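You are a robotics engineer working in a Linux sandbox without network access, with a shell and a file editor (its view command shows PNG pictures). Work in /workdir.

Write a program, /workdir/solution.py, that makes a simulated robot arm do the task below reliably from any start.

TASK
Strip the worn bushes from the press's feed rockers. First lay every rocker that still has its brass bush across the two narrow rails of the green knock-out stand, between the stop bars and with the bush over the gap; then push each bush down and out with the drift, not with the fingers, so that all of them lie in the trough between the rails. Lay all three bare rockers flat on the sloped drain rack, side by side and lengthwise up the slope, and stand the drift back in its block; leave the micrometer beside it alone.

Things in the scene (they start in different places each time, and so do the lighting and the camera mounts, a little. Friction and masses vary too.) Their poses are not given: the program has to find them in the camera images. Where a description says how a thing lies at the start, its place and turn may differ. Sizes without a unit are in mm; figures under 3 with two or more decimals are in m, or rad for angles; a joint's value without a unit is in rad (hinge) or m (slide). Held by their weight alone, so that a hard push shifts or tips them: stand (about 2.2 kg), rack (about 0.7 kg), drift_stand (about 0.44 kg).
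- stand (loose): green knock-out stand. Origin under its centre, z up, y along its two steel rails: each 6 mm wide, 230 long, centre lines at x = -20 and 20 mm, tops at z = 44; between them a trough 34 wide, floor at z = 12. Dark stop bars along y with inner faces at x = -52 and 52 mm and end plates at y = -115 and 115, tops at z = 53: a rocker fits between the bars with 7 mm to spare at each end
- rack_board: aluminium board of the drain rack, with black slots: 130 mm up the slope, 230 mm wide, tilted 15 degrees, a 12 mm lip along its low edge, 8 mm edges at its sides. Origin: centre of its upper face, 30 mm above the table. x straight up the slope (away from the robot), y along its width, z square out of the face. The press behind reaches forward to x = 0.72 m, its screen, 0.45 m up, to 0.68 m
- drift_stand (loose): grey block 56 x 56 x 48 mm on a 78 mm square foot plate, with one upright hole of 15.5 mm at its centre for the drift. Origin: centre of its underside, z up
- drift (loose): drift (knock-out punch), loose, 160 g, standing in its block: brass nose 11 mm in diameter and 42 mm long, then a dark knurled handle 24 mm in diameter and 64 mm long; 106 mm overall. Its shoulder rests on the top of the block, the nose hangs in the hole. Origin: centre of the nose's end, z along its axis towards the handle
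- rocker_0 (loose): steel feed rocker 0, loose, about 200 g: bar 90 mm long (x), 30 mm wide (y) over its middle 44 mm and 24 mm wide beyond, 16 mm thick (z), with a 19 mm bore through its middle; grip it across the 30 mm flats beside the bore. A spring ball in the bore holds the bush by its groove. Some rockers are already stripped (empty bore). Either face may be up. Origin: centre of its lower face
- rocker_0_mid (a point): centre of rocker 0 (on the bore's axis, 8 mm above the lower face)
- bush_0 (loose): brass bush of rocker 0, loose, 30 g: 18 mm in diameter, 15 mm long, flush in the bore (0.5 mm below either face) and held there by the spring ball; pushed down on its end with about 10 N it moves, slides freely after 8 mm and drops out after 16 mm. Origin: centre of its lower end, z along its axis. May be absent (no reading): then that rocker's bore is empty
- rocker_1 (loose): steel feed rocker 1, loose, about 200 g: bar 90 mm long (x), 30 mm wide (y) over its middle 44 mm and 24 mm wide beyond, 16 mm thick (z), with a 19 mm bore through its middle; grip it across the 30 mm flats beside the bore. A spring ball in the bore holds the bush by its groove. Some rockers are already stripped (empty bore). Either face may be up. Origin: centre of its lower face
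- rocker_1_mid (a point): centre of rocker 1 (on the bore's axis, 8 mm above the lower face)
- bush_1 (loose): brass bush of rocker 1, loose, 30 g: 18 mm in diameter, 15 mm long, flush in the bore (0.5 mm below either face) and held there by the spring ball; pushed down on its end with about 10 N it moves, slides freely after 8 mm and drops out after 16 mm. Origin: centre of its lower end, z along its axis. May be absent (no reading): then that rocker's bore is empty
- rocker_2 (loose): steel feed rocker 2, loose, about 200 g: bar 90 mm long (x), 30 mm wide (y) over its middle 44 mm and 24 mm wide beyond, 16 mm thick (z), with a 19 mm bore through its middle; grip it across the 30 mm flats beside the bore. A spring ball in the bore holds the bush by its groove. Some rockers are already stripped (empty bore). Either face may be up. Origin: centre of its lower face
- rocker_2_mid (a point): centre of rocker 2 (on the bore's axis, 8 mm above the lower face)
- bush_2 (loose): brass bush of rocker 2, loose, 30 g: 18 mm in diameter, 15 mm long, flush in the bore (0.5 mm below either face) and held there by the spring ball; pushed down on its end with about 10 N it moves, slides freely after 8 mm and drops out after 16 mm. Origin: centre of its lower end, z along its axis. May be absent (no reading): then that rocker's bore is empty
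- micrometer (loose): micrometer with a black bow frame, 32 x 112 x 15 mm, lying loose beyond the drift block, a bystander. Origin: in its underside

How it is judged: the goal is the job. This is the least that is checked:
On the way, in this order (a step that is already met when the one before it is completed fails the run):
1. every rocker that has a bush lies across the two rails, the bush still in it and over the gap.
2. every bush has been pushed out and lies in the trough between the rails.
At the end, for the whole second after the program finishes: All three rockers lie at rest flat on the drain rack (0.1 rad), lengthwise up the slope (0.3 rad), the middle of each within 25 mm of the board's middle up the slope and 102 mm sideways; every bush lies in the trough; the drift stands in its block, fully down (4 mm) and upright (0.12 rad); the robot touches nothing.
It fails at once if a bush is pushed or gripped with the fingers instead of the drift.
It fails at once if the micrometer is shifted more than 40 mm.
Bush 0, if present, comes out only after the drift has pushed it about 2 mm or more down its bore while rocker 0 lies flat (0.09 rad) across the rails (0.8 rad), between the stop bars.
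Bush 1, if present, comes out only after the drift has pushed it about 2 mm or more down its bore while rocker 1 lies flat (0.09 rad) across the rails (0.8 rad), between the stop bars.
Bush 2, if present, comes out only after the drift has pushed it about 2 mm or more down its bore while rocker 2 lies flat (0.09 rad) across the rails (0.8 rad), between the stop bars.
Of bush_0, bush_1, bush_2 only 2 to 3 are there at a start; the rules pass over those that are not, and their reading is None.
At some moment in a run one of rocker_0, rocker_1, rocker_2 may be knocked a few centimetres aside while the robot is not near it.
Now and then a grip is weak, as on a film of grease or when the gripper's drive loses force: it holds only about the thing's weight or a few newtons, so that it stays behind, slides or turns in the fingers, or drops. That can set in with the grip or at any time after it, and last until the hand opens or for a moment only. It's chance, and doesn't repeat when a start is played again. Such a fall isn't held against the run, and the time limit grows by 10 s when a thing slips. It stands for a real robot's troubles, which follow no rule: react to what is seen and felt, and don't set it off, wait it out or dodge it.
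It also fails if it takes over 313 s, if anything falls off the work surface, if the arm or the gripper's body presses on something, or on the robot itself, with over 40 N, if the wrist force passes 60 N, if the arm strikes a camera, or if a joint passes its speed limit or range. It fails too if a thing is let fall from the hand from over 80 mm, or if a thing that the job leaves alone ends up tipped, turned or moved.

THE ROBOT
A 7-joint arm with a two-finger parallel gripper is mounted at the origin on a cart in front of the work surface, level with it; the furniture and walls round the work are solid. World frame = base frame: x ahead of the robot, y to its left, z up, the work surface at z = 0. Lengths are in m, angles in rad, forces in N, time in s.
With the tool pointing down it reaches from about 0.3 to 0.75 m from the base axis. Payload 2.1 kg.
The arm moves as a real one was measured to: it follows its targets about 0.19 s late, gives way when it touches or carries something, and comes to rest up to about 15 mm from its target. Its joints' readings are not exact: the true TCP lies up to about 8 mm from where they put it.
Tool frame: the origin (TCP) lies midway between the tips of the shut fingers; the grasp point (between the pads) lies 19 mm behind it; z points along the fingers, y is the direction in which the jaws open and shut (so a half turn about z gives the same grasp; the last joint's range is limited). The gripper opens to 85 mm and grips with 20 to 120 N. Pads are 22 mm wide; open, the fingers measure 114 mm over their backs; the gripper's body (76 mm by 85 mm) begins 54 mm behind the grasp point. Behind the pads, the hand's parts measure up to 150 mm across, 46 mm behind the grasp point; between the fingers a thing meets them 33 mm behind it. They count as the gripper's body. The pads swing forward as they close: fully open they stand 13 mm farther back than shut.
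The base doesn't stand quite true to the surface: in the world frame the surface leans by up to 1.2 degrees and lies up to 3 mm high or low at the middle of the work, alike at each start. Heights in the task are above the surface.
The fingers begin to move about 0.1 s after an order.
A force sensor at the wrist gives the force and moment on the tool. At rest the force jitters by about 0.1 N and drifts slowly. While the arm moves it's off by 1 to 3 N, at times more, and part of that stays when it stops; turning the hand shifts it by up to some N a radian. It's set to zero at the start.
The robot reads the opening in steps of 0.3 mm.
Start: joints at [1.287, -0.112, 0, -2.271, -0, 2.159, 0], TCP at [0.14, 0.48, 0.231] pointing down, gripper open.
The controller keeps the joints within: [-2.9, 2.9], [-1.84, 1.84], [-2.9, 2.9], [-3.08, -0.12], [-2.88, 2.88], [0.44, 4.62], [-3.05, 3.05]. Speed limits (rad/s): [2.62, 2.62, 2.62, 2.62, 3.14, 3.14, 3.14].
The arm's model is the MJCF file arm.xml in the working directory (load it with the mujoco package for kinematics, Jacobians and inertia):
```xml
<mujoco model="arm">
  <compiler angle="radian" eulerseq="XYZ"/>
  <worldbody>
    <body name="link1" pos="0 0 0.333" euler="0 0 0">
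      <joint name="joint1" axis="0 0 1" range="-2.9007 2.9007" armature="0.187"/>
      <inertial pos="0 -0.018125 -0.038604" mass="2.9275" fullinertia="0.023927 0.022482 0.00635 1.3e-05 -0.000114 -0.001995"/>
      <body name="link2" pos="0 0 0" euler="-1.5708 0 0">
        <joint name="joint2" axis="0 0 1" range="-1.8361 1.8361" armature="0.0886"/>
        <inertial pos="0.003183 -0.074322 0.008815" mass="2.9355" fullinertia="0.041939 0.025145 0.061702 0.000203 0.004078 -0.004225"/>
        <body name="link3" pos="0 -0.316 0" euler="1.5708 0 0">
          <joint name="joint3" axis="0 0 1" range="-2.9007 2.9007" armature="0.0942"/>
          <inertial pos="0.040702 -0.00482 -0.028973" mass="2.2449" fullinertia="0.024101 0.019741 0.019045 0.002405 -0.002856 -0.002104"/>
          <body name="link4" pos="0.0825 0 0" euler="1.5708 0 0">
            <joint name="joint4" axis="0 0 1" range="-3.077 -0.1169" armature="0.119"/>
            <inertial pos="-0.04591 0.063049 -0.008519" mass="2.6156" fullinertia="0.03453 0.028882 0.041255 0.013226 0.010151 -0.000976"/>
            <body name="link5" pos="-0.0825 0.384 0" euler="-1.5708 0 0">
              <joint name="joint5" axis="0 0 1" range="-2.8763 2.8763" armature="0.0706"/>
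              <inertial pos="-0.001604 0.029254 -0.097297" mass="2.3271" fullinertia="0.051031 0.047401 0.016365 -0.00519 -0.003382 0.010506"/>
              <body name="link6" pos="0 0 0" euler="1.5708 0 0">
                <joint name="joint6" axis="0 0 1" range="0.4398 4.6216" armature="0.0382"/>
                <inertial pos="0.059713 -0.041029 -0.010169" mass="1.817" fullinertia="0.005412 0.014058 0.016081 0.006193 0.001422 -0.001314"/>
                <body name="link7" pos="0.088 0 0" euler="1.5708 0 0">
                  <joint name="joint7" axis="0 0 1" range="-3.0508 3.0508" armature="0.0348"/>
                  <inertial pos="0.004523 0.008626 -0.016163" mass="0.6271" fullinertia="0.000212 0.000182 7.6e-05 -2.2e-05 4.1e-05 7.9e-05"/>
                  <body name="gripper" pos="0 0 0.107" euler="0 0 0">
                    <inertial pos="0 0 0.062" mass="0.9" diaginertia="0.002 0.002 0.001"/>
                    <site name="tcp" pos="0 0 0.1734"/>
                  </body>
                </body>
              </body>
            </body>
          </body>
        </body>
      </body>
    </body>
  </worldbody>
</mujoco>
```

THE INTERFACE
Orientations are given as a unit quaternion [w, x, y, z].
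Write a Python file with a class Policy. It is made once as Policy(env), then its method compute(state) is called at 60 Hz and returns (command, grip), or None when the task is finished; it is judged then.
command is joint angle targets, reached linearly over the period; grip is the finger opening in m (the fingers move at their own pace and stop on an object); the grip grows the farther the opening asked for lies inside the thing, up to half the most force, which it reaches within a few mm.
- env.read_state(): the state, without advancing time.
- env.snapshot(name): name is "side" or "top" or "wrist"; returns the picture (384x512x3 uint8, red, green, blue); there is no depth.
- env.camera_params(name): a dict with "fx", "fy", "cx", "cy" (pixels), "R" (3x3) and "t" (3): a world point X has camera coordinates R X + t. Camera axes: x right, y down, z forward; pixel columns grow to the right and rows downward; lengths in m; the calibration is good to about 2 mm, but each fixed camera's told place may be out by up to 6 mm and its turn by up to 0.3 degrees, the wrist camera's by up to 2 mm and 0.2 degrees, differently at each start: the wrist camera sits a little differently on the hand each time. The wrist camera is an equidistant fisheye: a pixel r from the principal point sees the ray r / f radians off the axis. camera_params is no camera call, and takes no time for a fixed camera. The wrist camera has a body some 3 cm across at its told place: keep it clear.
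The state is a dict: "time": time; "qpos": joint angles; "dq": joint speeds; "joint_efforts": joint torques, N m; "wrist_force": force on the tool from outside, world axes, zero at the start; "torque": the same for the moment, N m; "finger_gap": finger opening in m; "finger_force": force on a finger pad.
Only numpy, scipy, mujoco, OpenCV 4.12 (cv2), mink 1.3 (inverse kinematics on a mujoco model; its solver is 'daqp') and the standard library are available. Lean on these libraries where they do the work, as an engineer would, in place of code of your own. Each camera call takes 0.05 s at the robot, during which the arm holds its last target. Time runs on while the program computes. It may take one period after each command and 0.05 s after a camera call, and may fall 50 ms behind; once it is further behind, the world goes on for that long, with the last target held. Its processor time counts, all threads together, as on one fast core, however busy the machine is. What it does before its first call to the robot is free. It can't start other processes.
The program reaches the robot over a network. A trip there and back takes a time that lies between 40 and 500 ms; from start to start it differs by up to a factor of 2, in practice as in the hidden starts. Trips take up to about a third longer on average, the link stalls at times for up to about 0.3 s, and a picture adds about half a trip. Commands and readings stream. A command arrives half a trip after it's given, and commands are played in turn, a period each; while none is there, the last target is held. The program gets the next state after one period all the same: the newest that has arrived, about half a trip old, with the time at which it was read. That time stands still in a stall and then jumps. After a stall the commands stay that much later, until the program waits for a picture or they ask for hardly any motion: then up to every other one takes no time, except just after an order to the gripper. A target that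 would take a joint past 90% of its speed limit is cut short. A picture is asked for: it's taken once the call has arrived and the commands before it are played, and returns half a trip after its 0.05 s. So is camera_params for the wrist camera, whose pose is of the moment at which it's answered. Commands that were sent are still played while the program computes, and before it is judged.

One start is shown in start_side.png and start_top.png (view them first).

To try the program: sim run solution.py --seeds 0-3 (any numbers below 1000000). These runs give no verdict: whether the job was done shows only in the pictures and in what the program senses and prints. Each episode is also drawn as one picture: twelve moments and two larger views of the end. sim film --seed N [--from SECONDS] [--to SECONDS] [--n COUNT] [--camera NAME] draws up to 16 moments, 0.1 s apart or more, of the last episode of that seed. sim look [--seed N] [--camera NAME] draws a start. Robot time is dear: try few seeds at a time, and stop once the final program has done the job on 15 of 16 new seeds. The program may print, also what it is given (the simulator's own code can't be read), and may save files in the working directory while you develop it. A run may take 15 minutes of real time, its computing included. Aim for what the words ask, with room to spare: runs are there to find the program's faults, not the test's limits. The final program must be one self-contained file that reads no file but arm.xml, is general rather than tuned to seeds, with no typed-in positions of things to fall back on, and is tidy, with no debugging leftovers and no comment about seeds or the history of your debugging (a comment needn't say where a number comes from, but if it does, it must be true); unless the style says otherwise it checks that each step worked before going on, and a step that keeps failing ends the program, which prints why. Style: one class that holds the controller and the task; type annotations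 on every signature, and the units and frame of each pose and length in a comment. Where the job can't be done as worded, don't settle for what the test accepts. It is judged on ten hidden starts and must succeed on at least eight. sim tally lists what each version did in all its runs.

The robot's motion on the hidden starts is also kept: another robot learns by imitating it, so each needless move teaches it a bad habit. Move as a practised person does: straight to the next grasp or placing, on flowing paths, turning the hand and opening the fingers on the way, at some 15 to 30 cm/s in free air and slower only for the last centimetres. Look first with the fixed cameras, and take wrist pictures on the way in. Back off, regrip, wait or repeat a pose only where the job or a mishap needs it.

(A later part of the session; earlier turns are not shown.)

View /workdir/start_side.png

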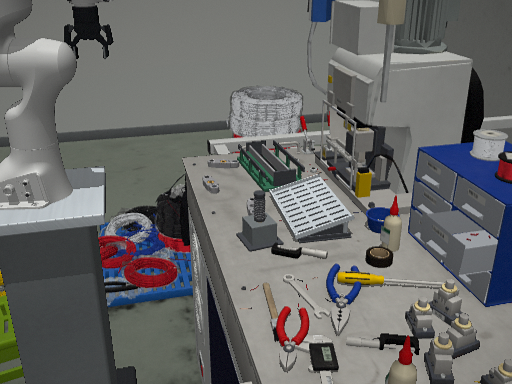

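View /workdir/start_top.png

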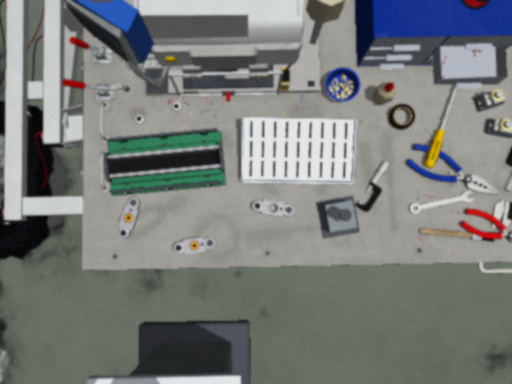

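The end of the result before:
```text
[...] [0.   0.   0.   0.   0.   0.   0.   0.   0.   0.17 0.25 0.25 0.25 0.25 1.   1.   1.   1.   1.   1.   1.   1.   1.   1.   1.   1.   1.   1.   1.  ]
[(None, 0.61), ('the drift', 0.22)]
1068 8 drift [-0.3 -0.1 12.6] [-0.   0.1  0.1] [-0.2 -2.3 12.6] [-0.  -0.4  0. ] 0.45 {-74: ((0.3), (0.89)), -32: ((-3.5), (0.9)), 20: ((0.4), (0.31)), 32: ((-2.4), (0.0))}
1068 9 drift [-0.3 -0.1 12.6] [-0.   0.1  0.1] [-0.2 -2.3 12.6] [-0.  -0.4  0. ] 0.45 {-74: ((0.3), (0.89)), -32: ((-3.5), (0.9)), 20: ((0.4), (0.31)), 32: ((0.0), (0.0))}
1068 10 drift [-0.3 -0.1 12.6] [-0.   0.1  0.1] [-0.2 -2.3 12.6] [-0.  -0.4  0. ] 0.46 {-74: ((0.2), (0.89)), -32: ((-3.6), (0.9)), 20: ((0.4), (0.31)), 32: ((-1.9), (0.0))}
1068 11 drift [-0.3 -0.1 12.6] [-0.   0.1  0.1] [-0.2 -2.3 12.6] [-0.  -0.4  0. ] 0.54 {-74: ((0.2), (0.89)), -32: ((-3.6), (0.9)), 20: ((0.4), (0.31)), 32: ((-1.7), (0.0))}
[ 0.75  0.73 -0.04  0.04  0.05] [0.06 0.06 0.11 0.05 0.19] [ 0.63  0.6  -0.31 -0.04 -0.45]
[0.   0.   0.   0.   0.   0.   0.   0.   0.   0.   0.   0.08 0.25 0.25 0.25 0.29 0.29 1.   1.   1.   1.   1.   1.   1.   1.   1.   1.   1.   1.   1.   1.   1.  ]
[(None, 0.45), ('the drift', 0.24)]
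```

```bash
cd /workdir; wc solution.py; sed -n 1,480p solution.py
```

```bash
cd /workdir; sed -n 481,1000p solution.py
```

```bash
cd /workdir; ls dev data; cat dev/mk.py dev/replay.py dev/pics.py dev/tr.py dev/toptest.py
```

```text
 1280  8722 73040 solution.py
"""Strip the bushes from the feed rockers and lay the bare rockers on the drain rack.

Lengths are in m, angles in rad, forces in N and times in s, unless a comment says mm.
A pose is a 4x4 matrix, in the world (robot base) frame unless a comment says otherwise.
Frames, all with z up when the thing lies or stands normally:
  hand    origin at the TCP, z back along the fingers, y across the jaws, camera towards -x
  rocker  origin at its centre, x along the bar towards the grey end disc
  drift   origin in the middle of the handle, z away from the nose
  stand, rack (its board) and block as in the task description
Things are found by their edges. An edge point is a row: position (m, in the thing's frame),
tangent, cue and weight. Seen from the camera, the cue is stronger on the left of the tangent.
"""
from __future__ import annotations

import itertools
from collections import Counter, deque
from collections.abc import Callable, Generator, Iterable, Sequence
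from types import SimpleNamespace
from typing import Any

import cv2
import mink
import mujoco
import numpy as np
from scipy.spatial.transform import Rotation

Array = np.ndarray
Vector = Sequence[float] | np.ndarray
View = SimpleNamespace              # a picture with its camera
Thing = SimpleNamespace             # a rocker, the drift or a fixture
Grasp = SimpleNamespace             # hand pose, the thing's width there and the finger opening
Shape = Callable[[Array], Array]    # camera position in a thing's frame -> the edges it sees
Steps = Generator[None, None, Any]  # yields once per control period

MM = 1e-3
DT = 1 / 60
GREY, GREEN, BRASS, EITHER = range(4)  # edge cues; EITHER is a grey edge of unknown sign
HAND_TO_TOOL = np.diag([1.0, -1.0, -1.0, 1.0])

# The arm behaves as springs and dampers in the joints and at the flange, with dry friction.
JOINT_SPRING = np.diag([40.0, 30, 50, 25, 35, 25, 10])               # N m/rad
JOINT_DAMPER = np.diag([4.0, 6, 5, 5, 3, 2, 1])                      # N m s/rad
FLANGE_SPRING = np.diag([400.0, 400, 400, 15, 15, 15])               # N/m, N m/rad
FLANGE_DAMPER = np.diag([37.0, 37, 37, 2, 2, 2])                     # N s/m, N m s/rad
FRICTION = np.array([0.74, 1.02, 0.6, 0.65, 0.85, 0.7, 0.31])        # N m
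TORQUE_BIAS = np.array([-0.3, -1.45, -0.3, 0.8, 0.05, 0.13, -0.07])  # N m

FAST, NEAR, SLOW, TOUCH = 0.28, 0.16, 0.07, 0.025  # m/s: free air, beside things, run-in, contact
TURN_RATES = np.array([1.6, 0.9, 0.9])             # rad/s: yaw, pitch, roll of the hand
BLEND = 22                                         # periods over which a path's corners are rounded

WORK_CENTRE, WORK_REACH = (0.53, -0.17), (0.2, 0.4)  # world x, y: the area searched from above
CLEAR_HEIGHT = 0.08           # above the table: clears the stand, the rack and rockers on them
RAIL_TOP = 0.044              # stand frame z
BLOCK_TOP = 0.048             # block frame z
RACK_HEIGHT = 0.030           # board's centre above the table
RACK_SLOPE = np.radians(15)
RACK_PITCH = 0.0245           # rack frame y, between the columns of slots
ROCKER_HALF = 0.008           # rocker frame z of its upper face
NOSE_END, SHOULDER = -0.074, -0.032  # drift frame z
SPACING = 0.065               # stand or rack frame y, between rockers side by side
TRIES = 7                     # of any one step, before the program gives up


class Policy:
    """The arm's controller, its vision and the job."""

    def __init__(self, env: Any) -> None:
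        cv2.setNumThreads(1)
        self.env = env
        self.model = mujoco.MjModel.from_xml_path("arm.xml")
        self.model.opt.gravity[:] = 0  # the arm carries its own weight
        self.data = mujoco.MjData(self.model)
        self.arm = mink.Configuration(self.model)
        self.reach_task = mink.FrameTask("tcp", "site", position_cost=1.0, orientation_cost=0.5)
        self.elbow_task = mink.PostureTask(self.model, cost=[0, 0, 0.02, 0, 0, 0, 0])
        self.elbow_task.set_target(np.zeros(7))
        self.limits = [mink.ConfigurationLimit(self.model, min_distance_from_limits=0.06)]
        window = np.hanning(BLEND + 2)[1:-1]
        self.window = window / window.sum()

        self.state: dict[str, Any] = {}
        self.path: deque[Array] = deque(maxlen=BLEND)  # hand waypoints: world xyz, yaw, pitch, roll
        self.planned: deque[Array] = deque(maxlen=90)  # joint angles, newest last
        self.speed = np.zeros(7)    # planned joint speeds, rad/s
        self.sliding = np.zeros(7)  # direction in which each joint last moved, -1 to 1
        self.trim = np.zeros(7)     # integral correction, N m
        self.load = 0.0             # downward force on the hand that is to be allowed for
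        self.bracing = 0.0          # the same, ramped
        self.touching = False       # contact is expected, so errors are not integrated
        self.opening = 0.085        # ordered finger opening
        self.trip = 0.1             # network round trip
        self.home = np.eye(4)       # hand pose at the start, out of the top camera's way

        self.lens: dict[str, Any] = {}
        self.mount = np.eye(4)      # pose of the hand in the wrist camera's frame
        self.first_view = View()    # from above, at the start
        self.build_edges()
        self.build_solids()

        # `seen`: the wrist camera has confirmed the pose. `lost`: the pose is of no use any more.
        self.stand = Thing(name="stand", pose=np.eye(4), shape=self.stand_shape, seen=False)
        self.rack = Thing(name="rack", pose=np.eye(4), shape=self.rack_shape, seen=False)
        self.block = Thing(name="block", pose=np.eye(4), shape=self.block_shape, seen=False)
        self.drift = Thing(name="drift", pose=np.eye(4), shape=self.drift_shape, seen=True, lost=False,
                           weight=1.6, grasps=self.drift_grasps(),
                           hull=np.vstack([self.ring((0, 0, z), radius, 8, GREY)[:, :3]
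                                           for z, radius in ((-74, 5.5), (-32, 12), (32, 12))]))
        grasps, hull = self.rocker_grasps(), self.lattice((-45, -15, -8), (45, 15, 8))
        self.rockers = [Thing(name=f"rocker {number}", pose=np.eye(4), shape=self.rocker_shape, seen=True,
                              lost=False, weight=2.1, grasps=grasps, hull=hull, bush=False)
                        for number in (1, 2, 3)]
        self.spare_places: list[Array] = []  # poses on the table at which the rockers lay at first
        self.stand_at_first = np.zeros(3)    # world position by the top camera

        self.held: Thing | None = None
        self.grasp = Grasp()        # with which it was taken
        self.in_hand = np.eye(4)    # its pose in the hand frame
        self.weak = False           # the grip has lost its force since it was made
        self.misses = 0             # of the block's hole, in a row
        self.steps = self.job()

    def compute(self, state: dict[str, Any]) -> tuple[Array, float] | None:
        """Advance the job by one period."""
        self.state = state
        try:
            next(self.steps)
        except StopIteration as end:
            print(end.value)
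            return None
        return self.servo(), self.opening

    # ---------------------------------------------------------------- geometry

    @staticmethod
    def pose(position: Vector = (0, 0, 0), yaw: float = 0.0, pitch: float = 0.0, roll: float = 0.0) -> Array:
        """Pose from a position and turns about z, then y, then x."""
        pose = np.eye(4)
        pose[:3, :3] = Rotation.from_euler("ZYX", [yaw, pitch, roll]).as_matrix()
        pose[:3, 3] = position
        return pose

    @staticmethod
    def coordinates(pose: Array) -> Array:
        """Position, yaw, pitch and roll of a pose."""
        return np.r_[pose[:3, 3], Rotation.from_matrix(pose[:3, :3]).as_euler("ZYX")]

    @staticmethod
    def apply(pose: Array, points: Vector) -> Array:
        """Points given in the pose's own frame, in its parent frame."""
        return np.asarray(points) @ pose[:3, :3].T + pose[:3, 3]

    @staticmethod
    def shifted(pose: Array, offset: Vector) -> Array:
        """The pose moved by an offset given in its parent frame."""
        pose = pose.copy()
        pose[:3, 3] += offset
        return pose

    @staticmethod
    def raised(pose: Array, height: float) -> Array:
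        """The pose moved along its own z."""
        pose = pose.copy()
        pose[:3, 3] += height * pose[:3, 2]
        return pose

    @staticmethod
    def tilt(pose: Array) -> float:
        """Angle between the pose's z and its parent's."""
        return float(np.arccos(np.clip(pose[2, 2], -1, 1)))

    @staticmethod
    def lattice(low: Vector, high: Vector) -> Array:
        """3 x 3 x 3 points (m) that fill a box given by two corners in mm."""
        return np.array(list(itertools.product(*np.linspace(low, high, 3).T))) * MM

    @staticmethod
    def flips(pose: Array) -> list[Array]:
        """A rocker's pose and its half turns, which all lie alike."""
        return [pose * signs for signs in ((1, 1, 1, 1), (-1, -1, 1, 1), (1, -1, -1, 1), (-1, 1, -1, 1))]

    def lying(self, pose: Array, frame: Array) -> Array:
        """A rocker's pose in a frame, flipped to have z up and x forward."""
        return max(self.flips(np.linalg.inv(frame) @ pose), key=lambda flip: 9 * flip[2, 2] + flip[0, 0])

    def hand(self) -> Array:
        """Pose of the hand by the newest joint readings."""
        self.data.qpos[:] = self.state["qpos"]
        mujoco.mj_kinematics(self.model, self.data)
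        tool = np.eye(4)
        tool[:3, :3], tool[:3, 3] = self.data.site_xmat[0].reshape(3, 3), self.data.site_xpos[0]
        return tool @ HAND_TO_TOOL

    def waypoint(self) -> Array:
        """Pose of the hand at the end of the path so far."""
        return self.pose(self.path[-1][:3], *self.path[-1][3:])

    # ---------------------------------------------------------------- arm control

    def follow(self, arm: mink.Configuration, waypoint: Array) -> None:
        """Bring an arm model to a nearby waypoint."""
        tool = self.pose(waypoint[:3], *waypoint[3:]) @ HAND_TO_TOOL
        self.reach_task.set_target(mink.SE3.from_matrix(tool))
        for _ in range(2):
            arm.integrate_inplace(mink.solve_ik(arm, [self.reach_task, self.elbow_task], DT, "daqp",
                                                damping=1e-5, limits=self.limits), DT)

    def servo(self) -> Array:
        """Joint targets that make the soft, sticky arm follow the rounded path."""
        self.follow(self.arm, self.window @ np.array(self.path))
        joints = self.arm.q
        speed = (joints - self.planned[-1]) / DT
        data = self.data
        data.qpos[:], data.qvel[:], data.qacc[:] = joints, speed, np.clip((speed - self.speed) / DT, -6, 6)
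        self.speed = speed
        self.planned.append(joints)
        mujoco.mj_inverse(self.model, data)
        flange, tip = np.zeros((6, 7)), np.zeros((3, 7))
        mujoco.mj_jacBody(self.model, data, flange[:3], flange[3:], self.model.body("gripper").id)
        mujoco.mj_jacSite(self.model, data, tip, None, 0)
        spring = JOINT_SPRING + flange.T @ FLANGE_SPRING @ flange
        damper = JOINT_DAMPER + flange.T @ FLANGE_DAMPER @ flange

        # The readings are late by an uncertain time. So errors are only integrated while the arm
        # creeps, against the nearest of the joint angles that were planned about that long ago.
        soonest, latest = int((0.08 + 0.7 * self.trip) / DT), int((0.3 + 1.5 * self.trip) / DT)
        earlier = np.array(self.planned)[-latest:-soonest]
        due = earlier[np.argmin(np.linalg.norm(earlier - self.state["qpos"], axis=1))]
        error, ahead = due - self.state["qpos"], abs(joints - due)
        nudge = np.zeros(7)
        if ahead.max() > 0.03:
            self.trim = 0.98 * self.trim
        elif not self.touching:
            nudge = 1.5 * DT * np.clip(error - np.clip(error, -0.0005, 0.0005), -0.008, 0.008)
            self.trim = np.clip(self.trim + spring @ nudge, -1.5, 1.5)
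        creep = speed * DT + nudge * (ahead < 0.001)
        self.sliding = np.clip(self.sliding + np.clip(creep / 0.0004, -0.4, 0.4), -1, 1)
        self.bracing += np.clip(self.load - self.bracing, -0.5, 0.5)

        torque = (data.qfrc_inverse + damper @ speed + FRICTION * self.sliding + TORQUE_BIAS
                  + self.trim + tip[2] * self.bracing)
        return joints + np.linalg.solve(spring, torque)

    def move(self, goal: Array, speed: float, until: Callable[[], bool] = bool) -> Steps:
        """Extend the path straight to a hand pose; False if `until` cut it short."""
        start = self.path[-1]
        change = self.coordinates(goal) - start
        turn_rates = TURN_RATES * min(1.0, speed / NEAR)
        duration = max(np.linalg.norm(change[:3]) / speed, np.linalg.norm(change[3:] / turn_rates))
        for share in np.linspace(0, 1, int(np.ceil(duration / DT)) + 1)[1:]:
            if until():
                return False
            self.path.append(start + share * change)
            yield
        return True

    def rest(self, periods: int = BLEND, until: Callable[[], bool] = bool) -> Steps:
        """Let the path run out at its last waypoint; False if `until` cut that short."""
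        for _ in range(periods):
            if until():
                return False
            self.path.append(self.path[-1])
            yield
        return True

    def halt(self) -> None:
        """Stop the path at once and ease back to where the hand really is."""
        self.path.extend([self.window @ np.array(self.path)] * BLEND)
        self.path.append(np.r_[self.hand()[:3, 3], self.path[-1][3:]])

    def travel(self, goal: Array, until: Callable[[], bool] = bool) -> Steps:
        """Go up, over all that is in between and to rest at a hand pose; False if `until` cut it short."""
        start, legs = self.waypoint(), [goal]
        height = self.stand.pose[2, 3] + CLEAR_HEIGHT
        for thing in (*self.rockers, self.drift):
            if thing is not self.held:
                hull = self.apply(thing.pose, thing.hull)
                track = np.linspace(start[:2, 3], goal[:2, 3], 20)
                if np.linalg.norm(track[:, None] - hull[:, :2], axis=2).min() < 0.07:
                    height = max(height, hull[:, 2].max() + 0.02)
        if self.held is not None:
            height -= min((self.apply(self.in_hand, self.held.hull) @ end[2, :3]).min() for end in (start, goal))
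        if goal[2, 3] < height:
            legs.insert(0, self.shifted(goal, (0, 0, height - goal[2, 3])))
        if start[2, 3] < height:
            legs.insert(0, self.shifted(start, (0, 0, height - start[2, 3])))
        for leg in legs:
            if not (yield from self.move(leg, FAST, until)):
                return False
        return (yield from self.rest(BLEND, until))

    def resistance(self, goal: Array, limit: float) -> Callable[[], bool]:
        """A test of whether the force on the hand along a pose's z has grown by `limit` from now."""
        calm = self.state["wrist_force"].copy()
        return lambda: (self.state["wrist_force"] - calm) @ goal[:3, 2] > limit

    def height_above(self, goal: Array) -> float:
        """How far the hand is above a hand pose, along that pose's z."""
        return float((self.hand()[:3, 3] - goal[:3, 3]) @ goal[:3, 2])

    def lower(self, goal: Array, run_in: float) -> Steps:
        """Bring the empty hand down to a pose, slowly for the last `run_in`; False if it is blocked."""
        blocked = self.resistance(goal, 7)
        if ((yield from self.move(self.raised(goal, run_in), NEAR, blocked))
                and (yield from self.move(goal, SLOW, blocked)) and (yield from self.rest(BLEND - 6, blocked))):
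            return True
        self.halt()
        return self.height_above(goal) < 0.005

    def touch_down(self, goal: Array, run_in: float) -> Steps:
        """Go down through a hand pose until contact is felt; returns the hand's height above the pose."""
        landed = self.resistance(goal, 3.5)
        for height, speed in ((run_in, NEAR), (0.005, SLOW), (-0.010, TOUCH)):
            if not (yield from self.move(self.raised(goal, height), speed, landed)):
                break
        else:
            yield from self.rest(2 * BLEND, landed)
        self.halt()
        return self.height_above(goal)

    def grip(self, thing: Thing, grasp: Grasp) -> Steps:
        """Shut the fingers, gently; True if they hold the thing firmly."""
        self.touching = True
        for opening in np.arange(grasp.width + 0.004, grasp.width - 0.003, -0.0007):
            self.opening = opening
            yield from self.rest(1)
        self.opening = grasp.width - 0.008
        timed_out = yield from self.rest(int((0.6 + self.trip) / DT), lambda: self.state["finger_force"] > 35)
        self.touching = False
        if timed_out or not -0.004 < self.state["finger_gap"] - grasp.width < 0.001:
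            return False
        self.held, self.grasp, self.load, self.weak = thing, grasp, thing.weight, False
        self.in_hand = np.linalg.inv(self.hand()) @ thing.pose
        if thing is self.drift:  # the pads centre it and square its axis
            x, _, z = self.in_hand[:3, 3]
            self.in_hand = self.pose((x, 0, z), pitch=np.arctan2(self.in_hand[0, 2], self.in_hand[2, 2]))
        grasp.in_hand = self.in_hand
        return True

    def release(self, opening: float) -> Steps:
        """Open the fingers, note where the held thing stays, and draw them off it."""
        if self.held is not None:
            self.held.pose = self.hand() @ self.in_hand
        self.held, self.opening, self.load, self.touching = None, opening, 0.0, True
        yield from self.rest(10)
        self.touching = False
        if self.tilt(self.waypoint()) > 0.35:
            yield from self.move(self.raised(self.waypoint(), 0.03), NEAR)

    def weakens(self) -> bool:
        """True once, when the fingers' force on the held thing first falls away."""
        if self.weak or self.state["finger_force"] > 20:
            return False
        self.weak = True
        return True

    # ---------------------------------------------------------------- edge models

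    @staticmethod
    def line(start: Vector, end: Vector, count: int, cue: int, weight: float = 1.0) -> Array:
        """Edge points along a straight edge; its ends in mm, in the thing's frame."""
        span = np.subtract(end, start)
        edges = np.empty((count, 8))
        edges[:, :3] = (start + np.outer((np.arange(count) + 0.5) / count, span)) * MM
        edges[:, 3:] = *span / np.linalg.norm(span), cue, weight
        return edges

    @staticmethod
    def ring(centre: Vector, radius: float, count: int, cue: int, weight: float = 1.0) -> Array:
        """Edge points round a disc about z, in mm; a negative radius means a weaker cue inside."""
        turn = np.arange(count) * 2 * np.pi / count
        outward = np.c_[np.cos(turn), np.sin(turn), np.zeros(count)]
        tangent = np.sign(radius) * outward[:, [1, 0, 2]] * (-1, 1, 0)
        return np.c_[(abs(radius) * outward + centre) * MM, tangent, np.tile((cue, weight), (count, 1))]

    def square(self, half: float, z: float, count: int, cue: int, weight: float = 1.0) -> Array:
        """Edge points anticlockwise round a square about z, in mm."""
        corners = [(half, half, z), (-half, half, z), (-half, -half, z), (half, -half, z)]
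        return np.vstack([self.line(corners[i - 1], corners[i], count, cue, weight) for i in range(4)])

    @staticmethod
    def turned(edges: Array, pose: Array) -> Array:
        """Edge points turned by a pose's rotation."""
        return np.hstack([edges[:, :3] @ pose[:3, :3].T, edges[:, 3:6] @ pose[:3, :3].T, edges[:, 6:]])

    @staticmethod
    def on_right(edges: Array, eye: Array) -> Array:
        """For each edge point, whether the camera is to its right, seen from the thing's +z."""
        towards = eye - edges[:, :3]
        return towards[:, 0] * edges[:, 4] > towards[:, 1] * edges[:, 3]

    @staticmethod
    def seen_at(points: Array, eye: Array, z: float) -> Array:
        """The x and y at which the sight lines to points cross the height z."""
        return (eye + (points - eye) * ((eye[2] - z) / (eye[2] - points[..., 2:])))[..., :2]

    def build_edges(self) -> None:
        """The things' edges as they appear in pictures; mm, each in its own frame."""
        line, ring = self.line, self.ring
        self.rocker_face = np.vstack([ring((-33, 0, 8.5), -5.7, 16, GREY), ring((33, 0, 8.5), -6.7, 16, GREY),
                                      ring((16.7, 0, 8.3), -2.8, 6, GREY, 0.5),
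                                      ring((0, 0, 8), 9.5, 16, EITHER, 0.25)])
        tip = ring((33, 0, 8), 12, 10, EITHER, 0.15)
        side = np.vstack([line((-20, -15, 8), (20, -15, 8), 6, EITHER, 0.15), tip[tip[:, 0] > 34 * MM],
                          line((-33, -12, 8), (-24, -12, 8), 1, EITHER, 0.15),
                          line((24, -12, 8), (33, -12, 8), 1, EITHER, 0.15)])
        self.rocker_rim = np.vstack([side, self.turned(side, self.pose(yaw=np.pi))])
        self.rocker_tips = np.vstack([line((x, 0, -7), (x, 0, 7), 4, EITHER, 0.15) for x in (-45, 45)])

        # The drift as seen by a camera on its +x side: from either end, the head's or the nose's.
        nose, head = ring((0, 0, -74), 5.5, 20, BRASS), ring((0, 0, 32), -11.7, 24, GREY)
        shoulder, knurl = ring((0, 0, -32), -12, 36, BRASS), ring((0, 0, 20), -12, 20, GREY, 0.5)
        flanks = [line((0, 5.5, -72), (0, 5.5, -34), 8, BRASS), line((0, -5.5, -34), (0, -5.5, -72), 8, BRASS),
                  line((0, 12, 20), (0, 12, -31), 8, GREY, 0.6), line((0, -12, -31), (0, -12, 20), 8, GREY, 0.6),
                  line((0, 12, 31), (0, 12, 20), 2, GREY), line((0, -12, 20), (0, -12, 31), 2, GREY),
                  knurl[knurl[:, 0] > 6 * MM]]
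        self.drift_from_head = np.vstack([*flanks, nose[nose[:, 0] > MM], head[head[:, 0] < -MM],
                                          shoulder[shoulder[:, 0] > 11.3 * MM]])
        self.drift_from_nose = np.vstack([*flanks, self.turned(np.vstack([nose[nose[:, 0] > MM], head[head[:, 0] < -MM]]),
                                                               np.diag([-1, 1, 1]))])

        slot = np.vstack([line((-16.6, 2.2, 0), (16.6, 2.2, 0), 2, GREY),
                          line((16.6, 2.2, 0), (16.6, -2.2, 0), 1, GREY)])
        slot = np.vstack([slot, self.turned(slot, self.pose(yaw=np.pi))])
        self.rack_edges = np.vstack([slot + np.r_[41 * MM * row, RACK_PITCH * column, np.zeros(6)]
                                     for row in range(-1, 2) for column in range(-4, 5)])

        # The stand as seen from the robot's side, where both cameras are.
        left_half = np.vstack([
            line((-17, 0, 44), (-17, 110, 44), 10, GREY), line((17, 110, 12), (17, 0, 12), 10, GREY),
            line((23, 105, 44), (23, 0, 44), 10, GREEN), line((-23, 0, 22.4), (-23, 110, 22.4), 10, GREEN),
            line((-52.3, 95, 53), (-52.3, 0, 53), 8, GREEN), line((-57.2, 110, 0), (-57.2, 0, 0), 8, GREEN, 0.5),
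            line((-36, 119.7, 11), (-53, 119.7, 11), 5, GREEN), line((53, 119.7, 11), (44, 119.7, 11), 3, GREEN),
            line((23, 115, 44), (17, 115, 44), 2, GREY, 2), line((-17, 115, 44), (-23, 115, 44), 2, GREY, 2),
            line((17, 115, 42), (17, 115, 14), 4, GREY)])
        self.stand_edges = np.vstack([left_half, left_half * (1, -1, 1, -1, 1, -1, 1, 1)])

        self.plate_edges = self.square(38.7, 7, 10, GREY)
        self.block_edges = self.square(28, 48, 8, EITHER, 0.6)
        self.head_edges = ring((0, 0, 112), -11.7, 28, GREY)

    def rocker_shape(self, eye: Array) -> Array:
        """A rocker's outline, and the discs and bore of the face that is turned to the camera."""
        over = np.diag([1, -1, -1]) if eye[2] < 0 else np.eye(3)
        eye = over @ eye
        far_rim = self.rocker_rim[self.on_right(self.rocker_rim, eye)] * (1, 1, -1, 1, 1, 1, 1, 1)
        facing = eye[2] > 0.35 * np.linalg.norm(eye)
        return self.turned(np.vstack([self.rocker_face if facing else self.rocker_tips, self.rocker_rim, far_rim]), over)

    def drift_shape(self, eye: Array) -> Array:
        """The outline of the drift, without what the handle hides of the nose."""
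        edges = self.turned(self.drift_from_head if eye[2] > SHOULDER else self.drift_from_nose,
                            self.pose(yaw=np.arctan2(eye[1], eye[0])))
        behind = (edges[:, 2] < SHOULDER - MM) & (eye[2] > SHOULDER)
        return edges[~behind | (np.linalg.norm(self.seen_at(edges[:, :3], eye, SHOULDER), axis=1) > 0.013)]

    def stand_shape(self, eye: Array) -> Array:
        """The stand's rails, near stop bar and green base."""
        return self.stand_edges

    def rack_shape(self, eye: Array) -> Array:
        """The rack's slots."""
        return self.rack_edges

    def plate_shape(self, eye: Array) -> Array:
        """The outline of the block's dark foot plate, where the block does not hide it."""
        plate = self.plate_edges.copy()
        plate[self.on_right(plate, eye), 2] = 0
        plate[:, 3:6] *= -1
        return plate[abs(self.seen_at(plate[:, :3], eye, BLOCK_TOP)).max(axis=1) > 0.029]

    def head_shape(self, eye: Array) -> Array:
        """The far rim of the head of the drift when it stands in the block; block frame."""
        return self.head_edges[self.on_right(self.head_edges, eye)]

    def block_shape(self, eye: Array) -> Array:
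        """The block, with the drift if that is thought to be in it."""
        head = [self.head_shape(eye)] if self.held is not self.drift else []
        return np.vstack([self.plate_shape(eye), self.block_edges, *head])
```

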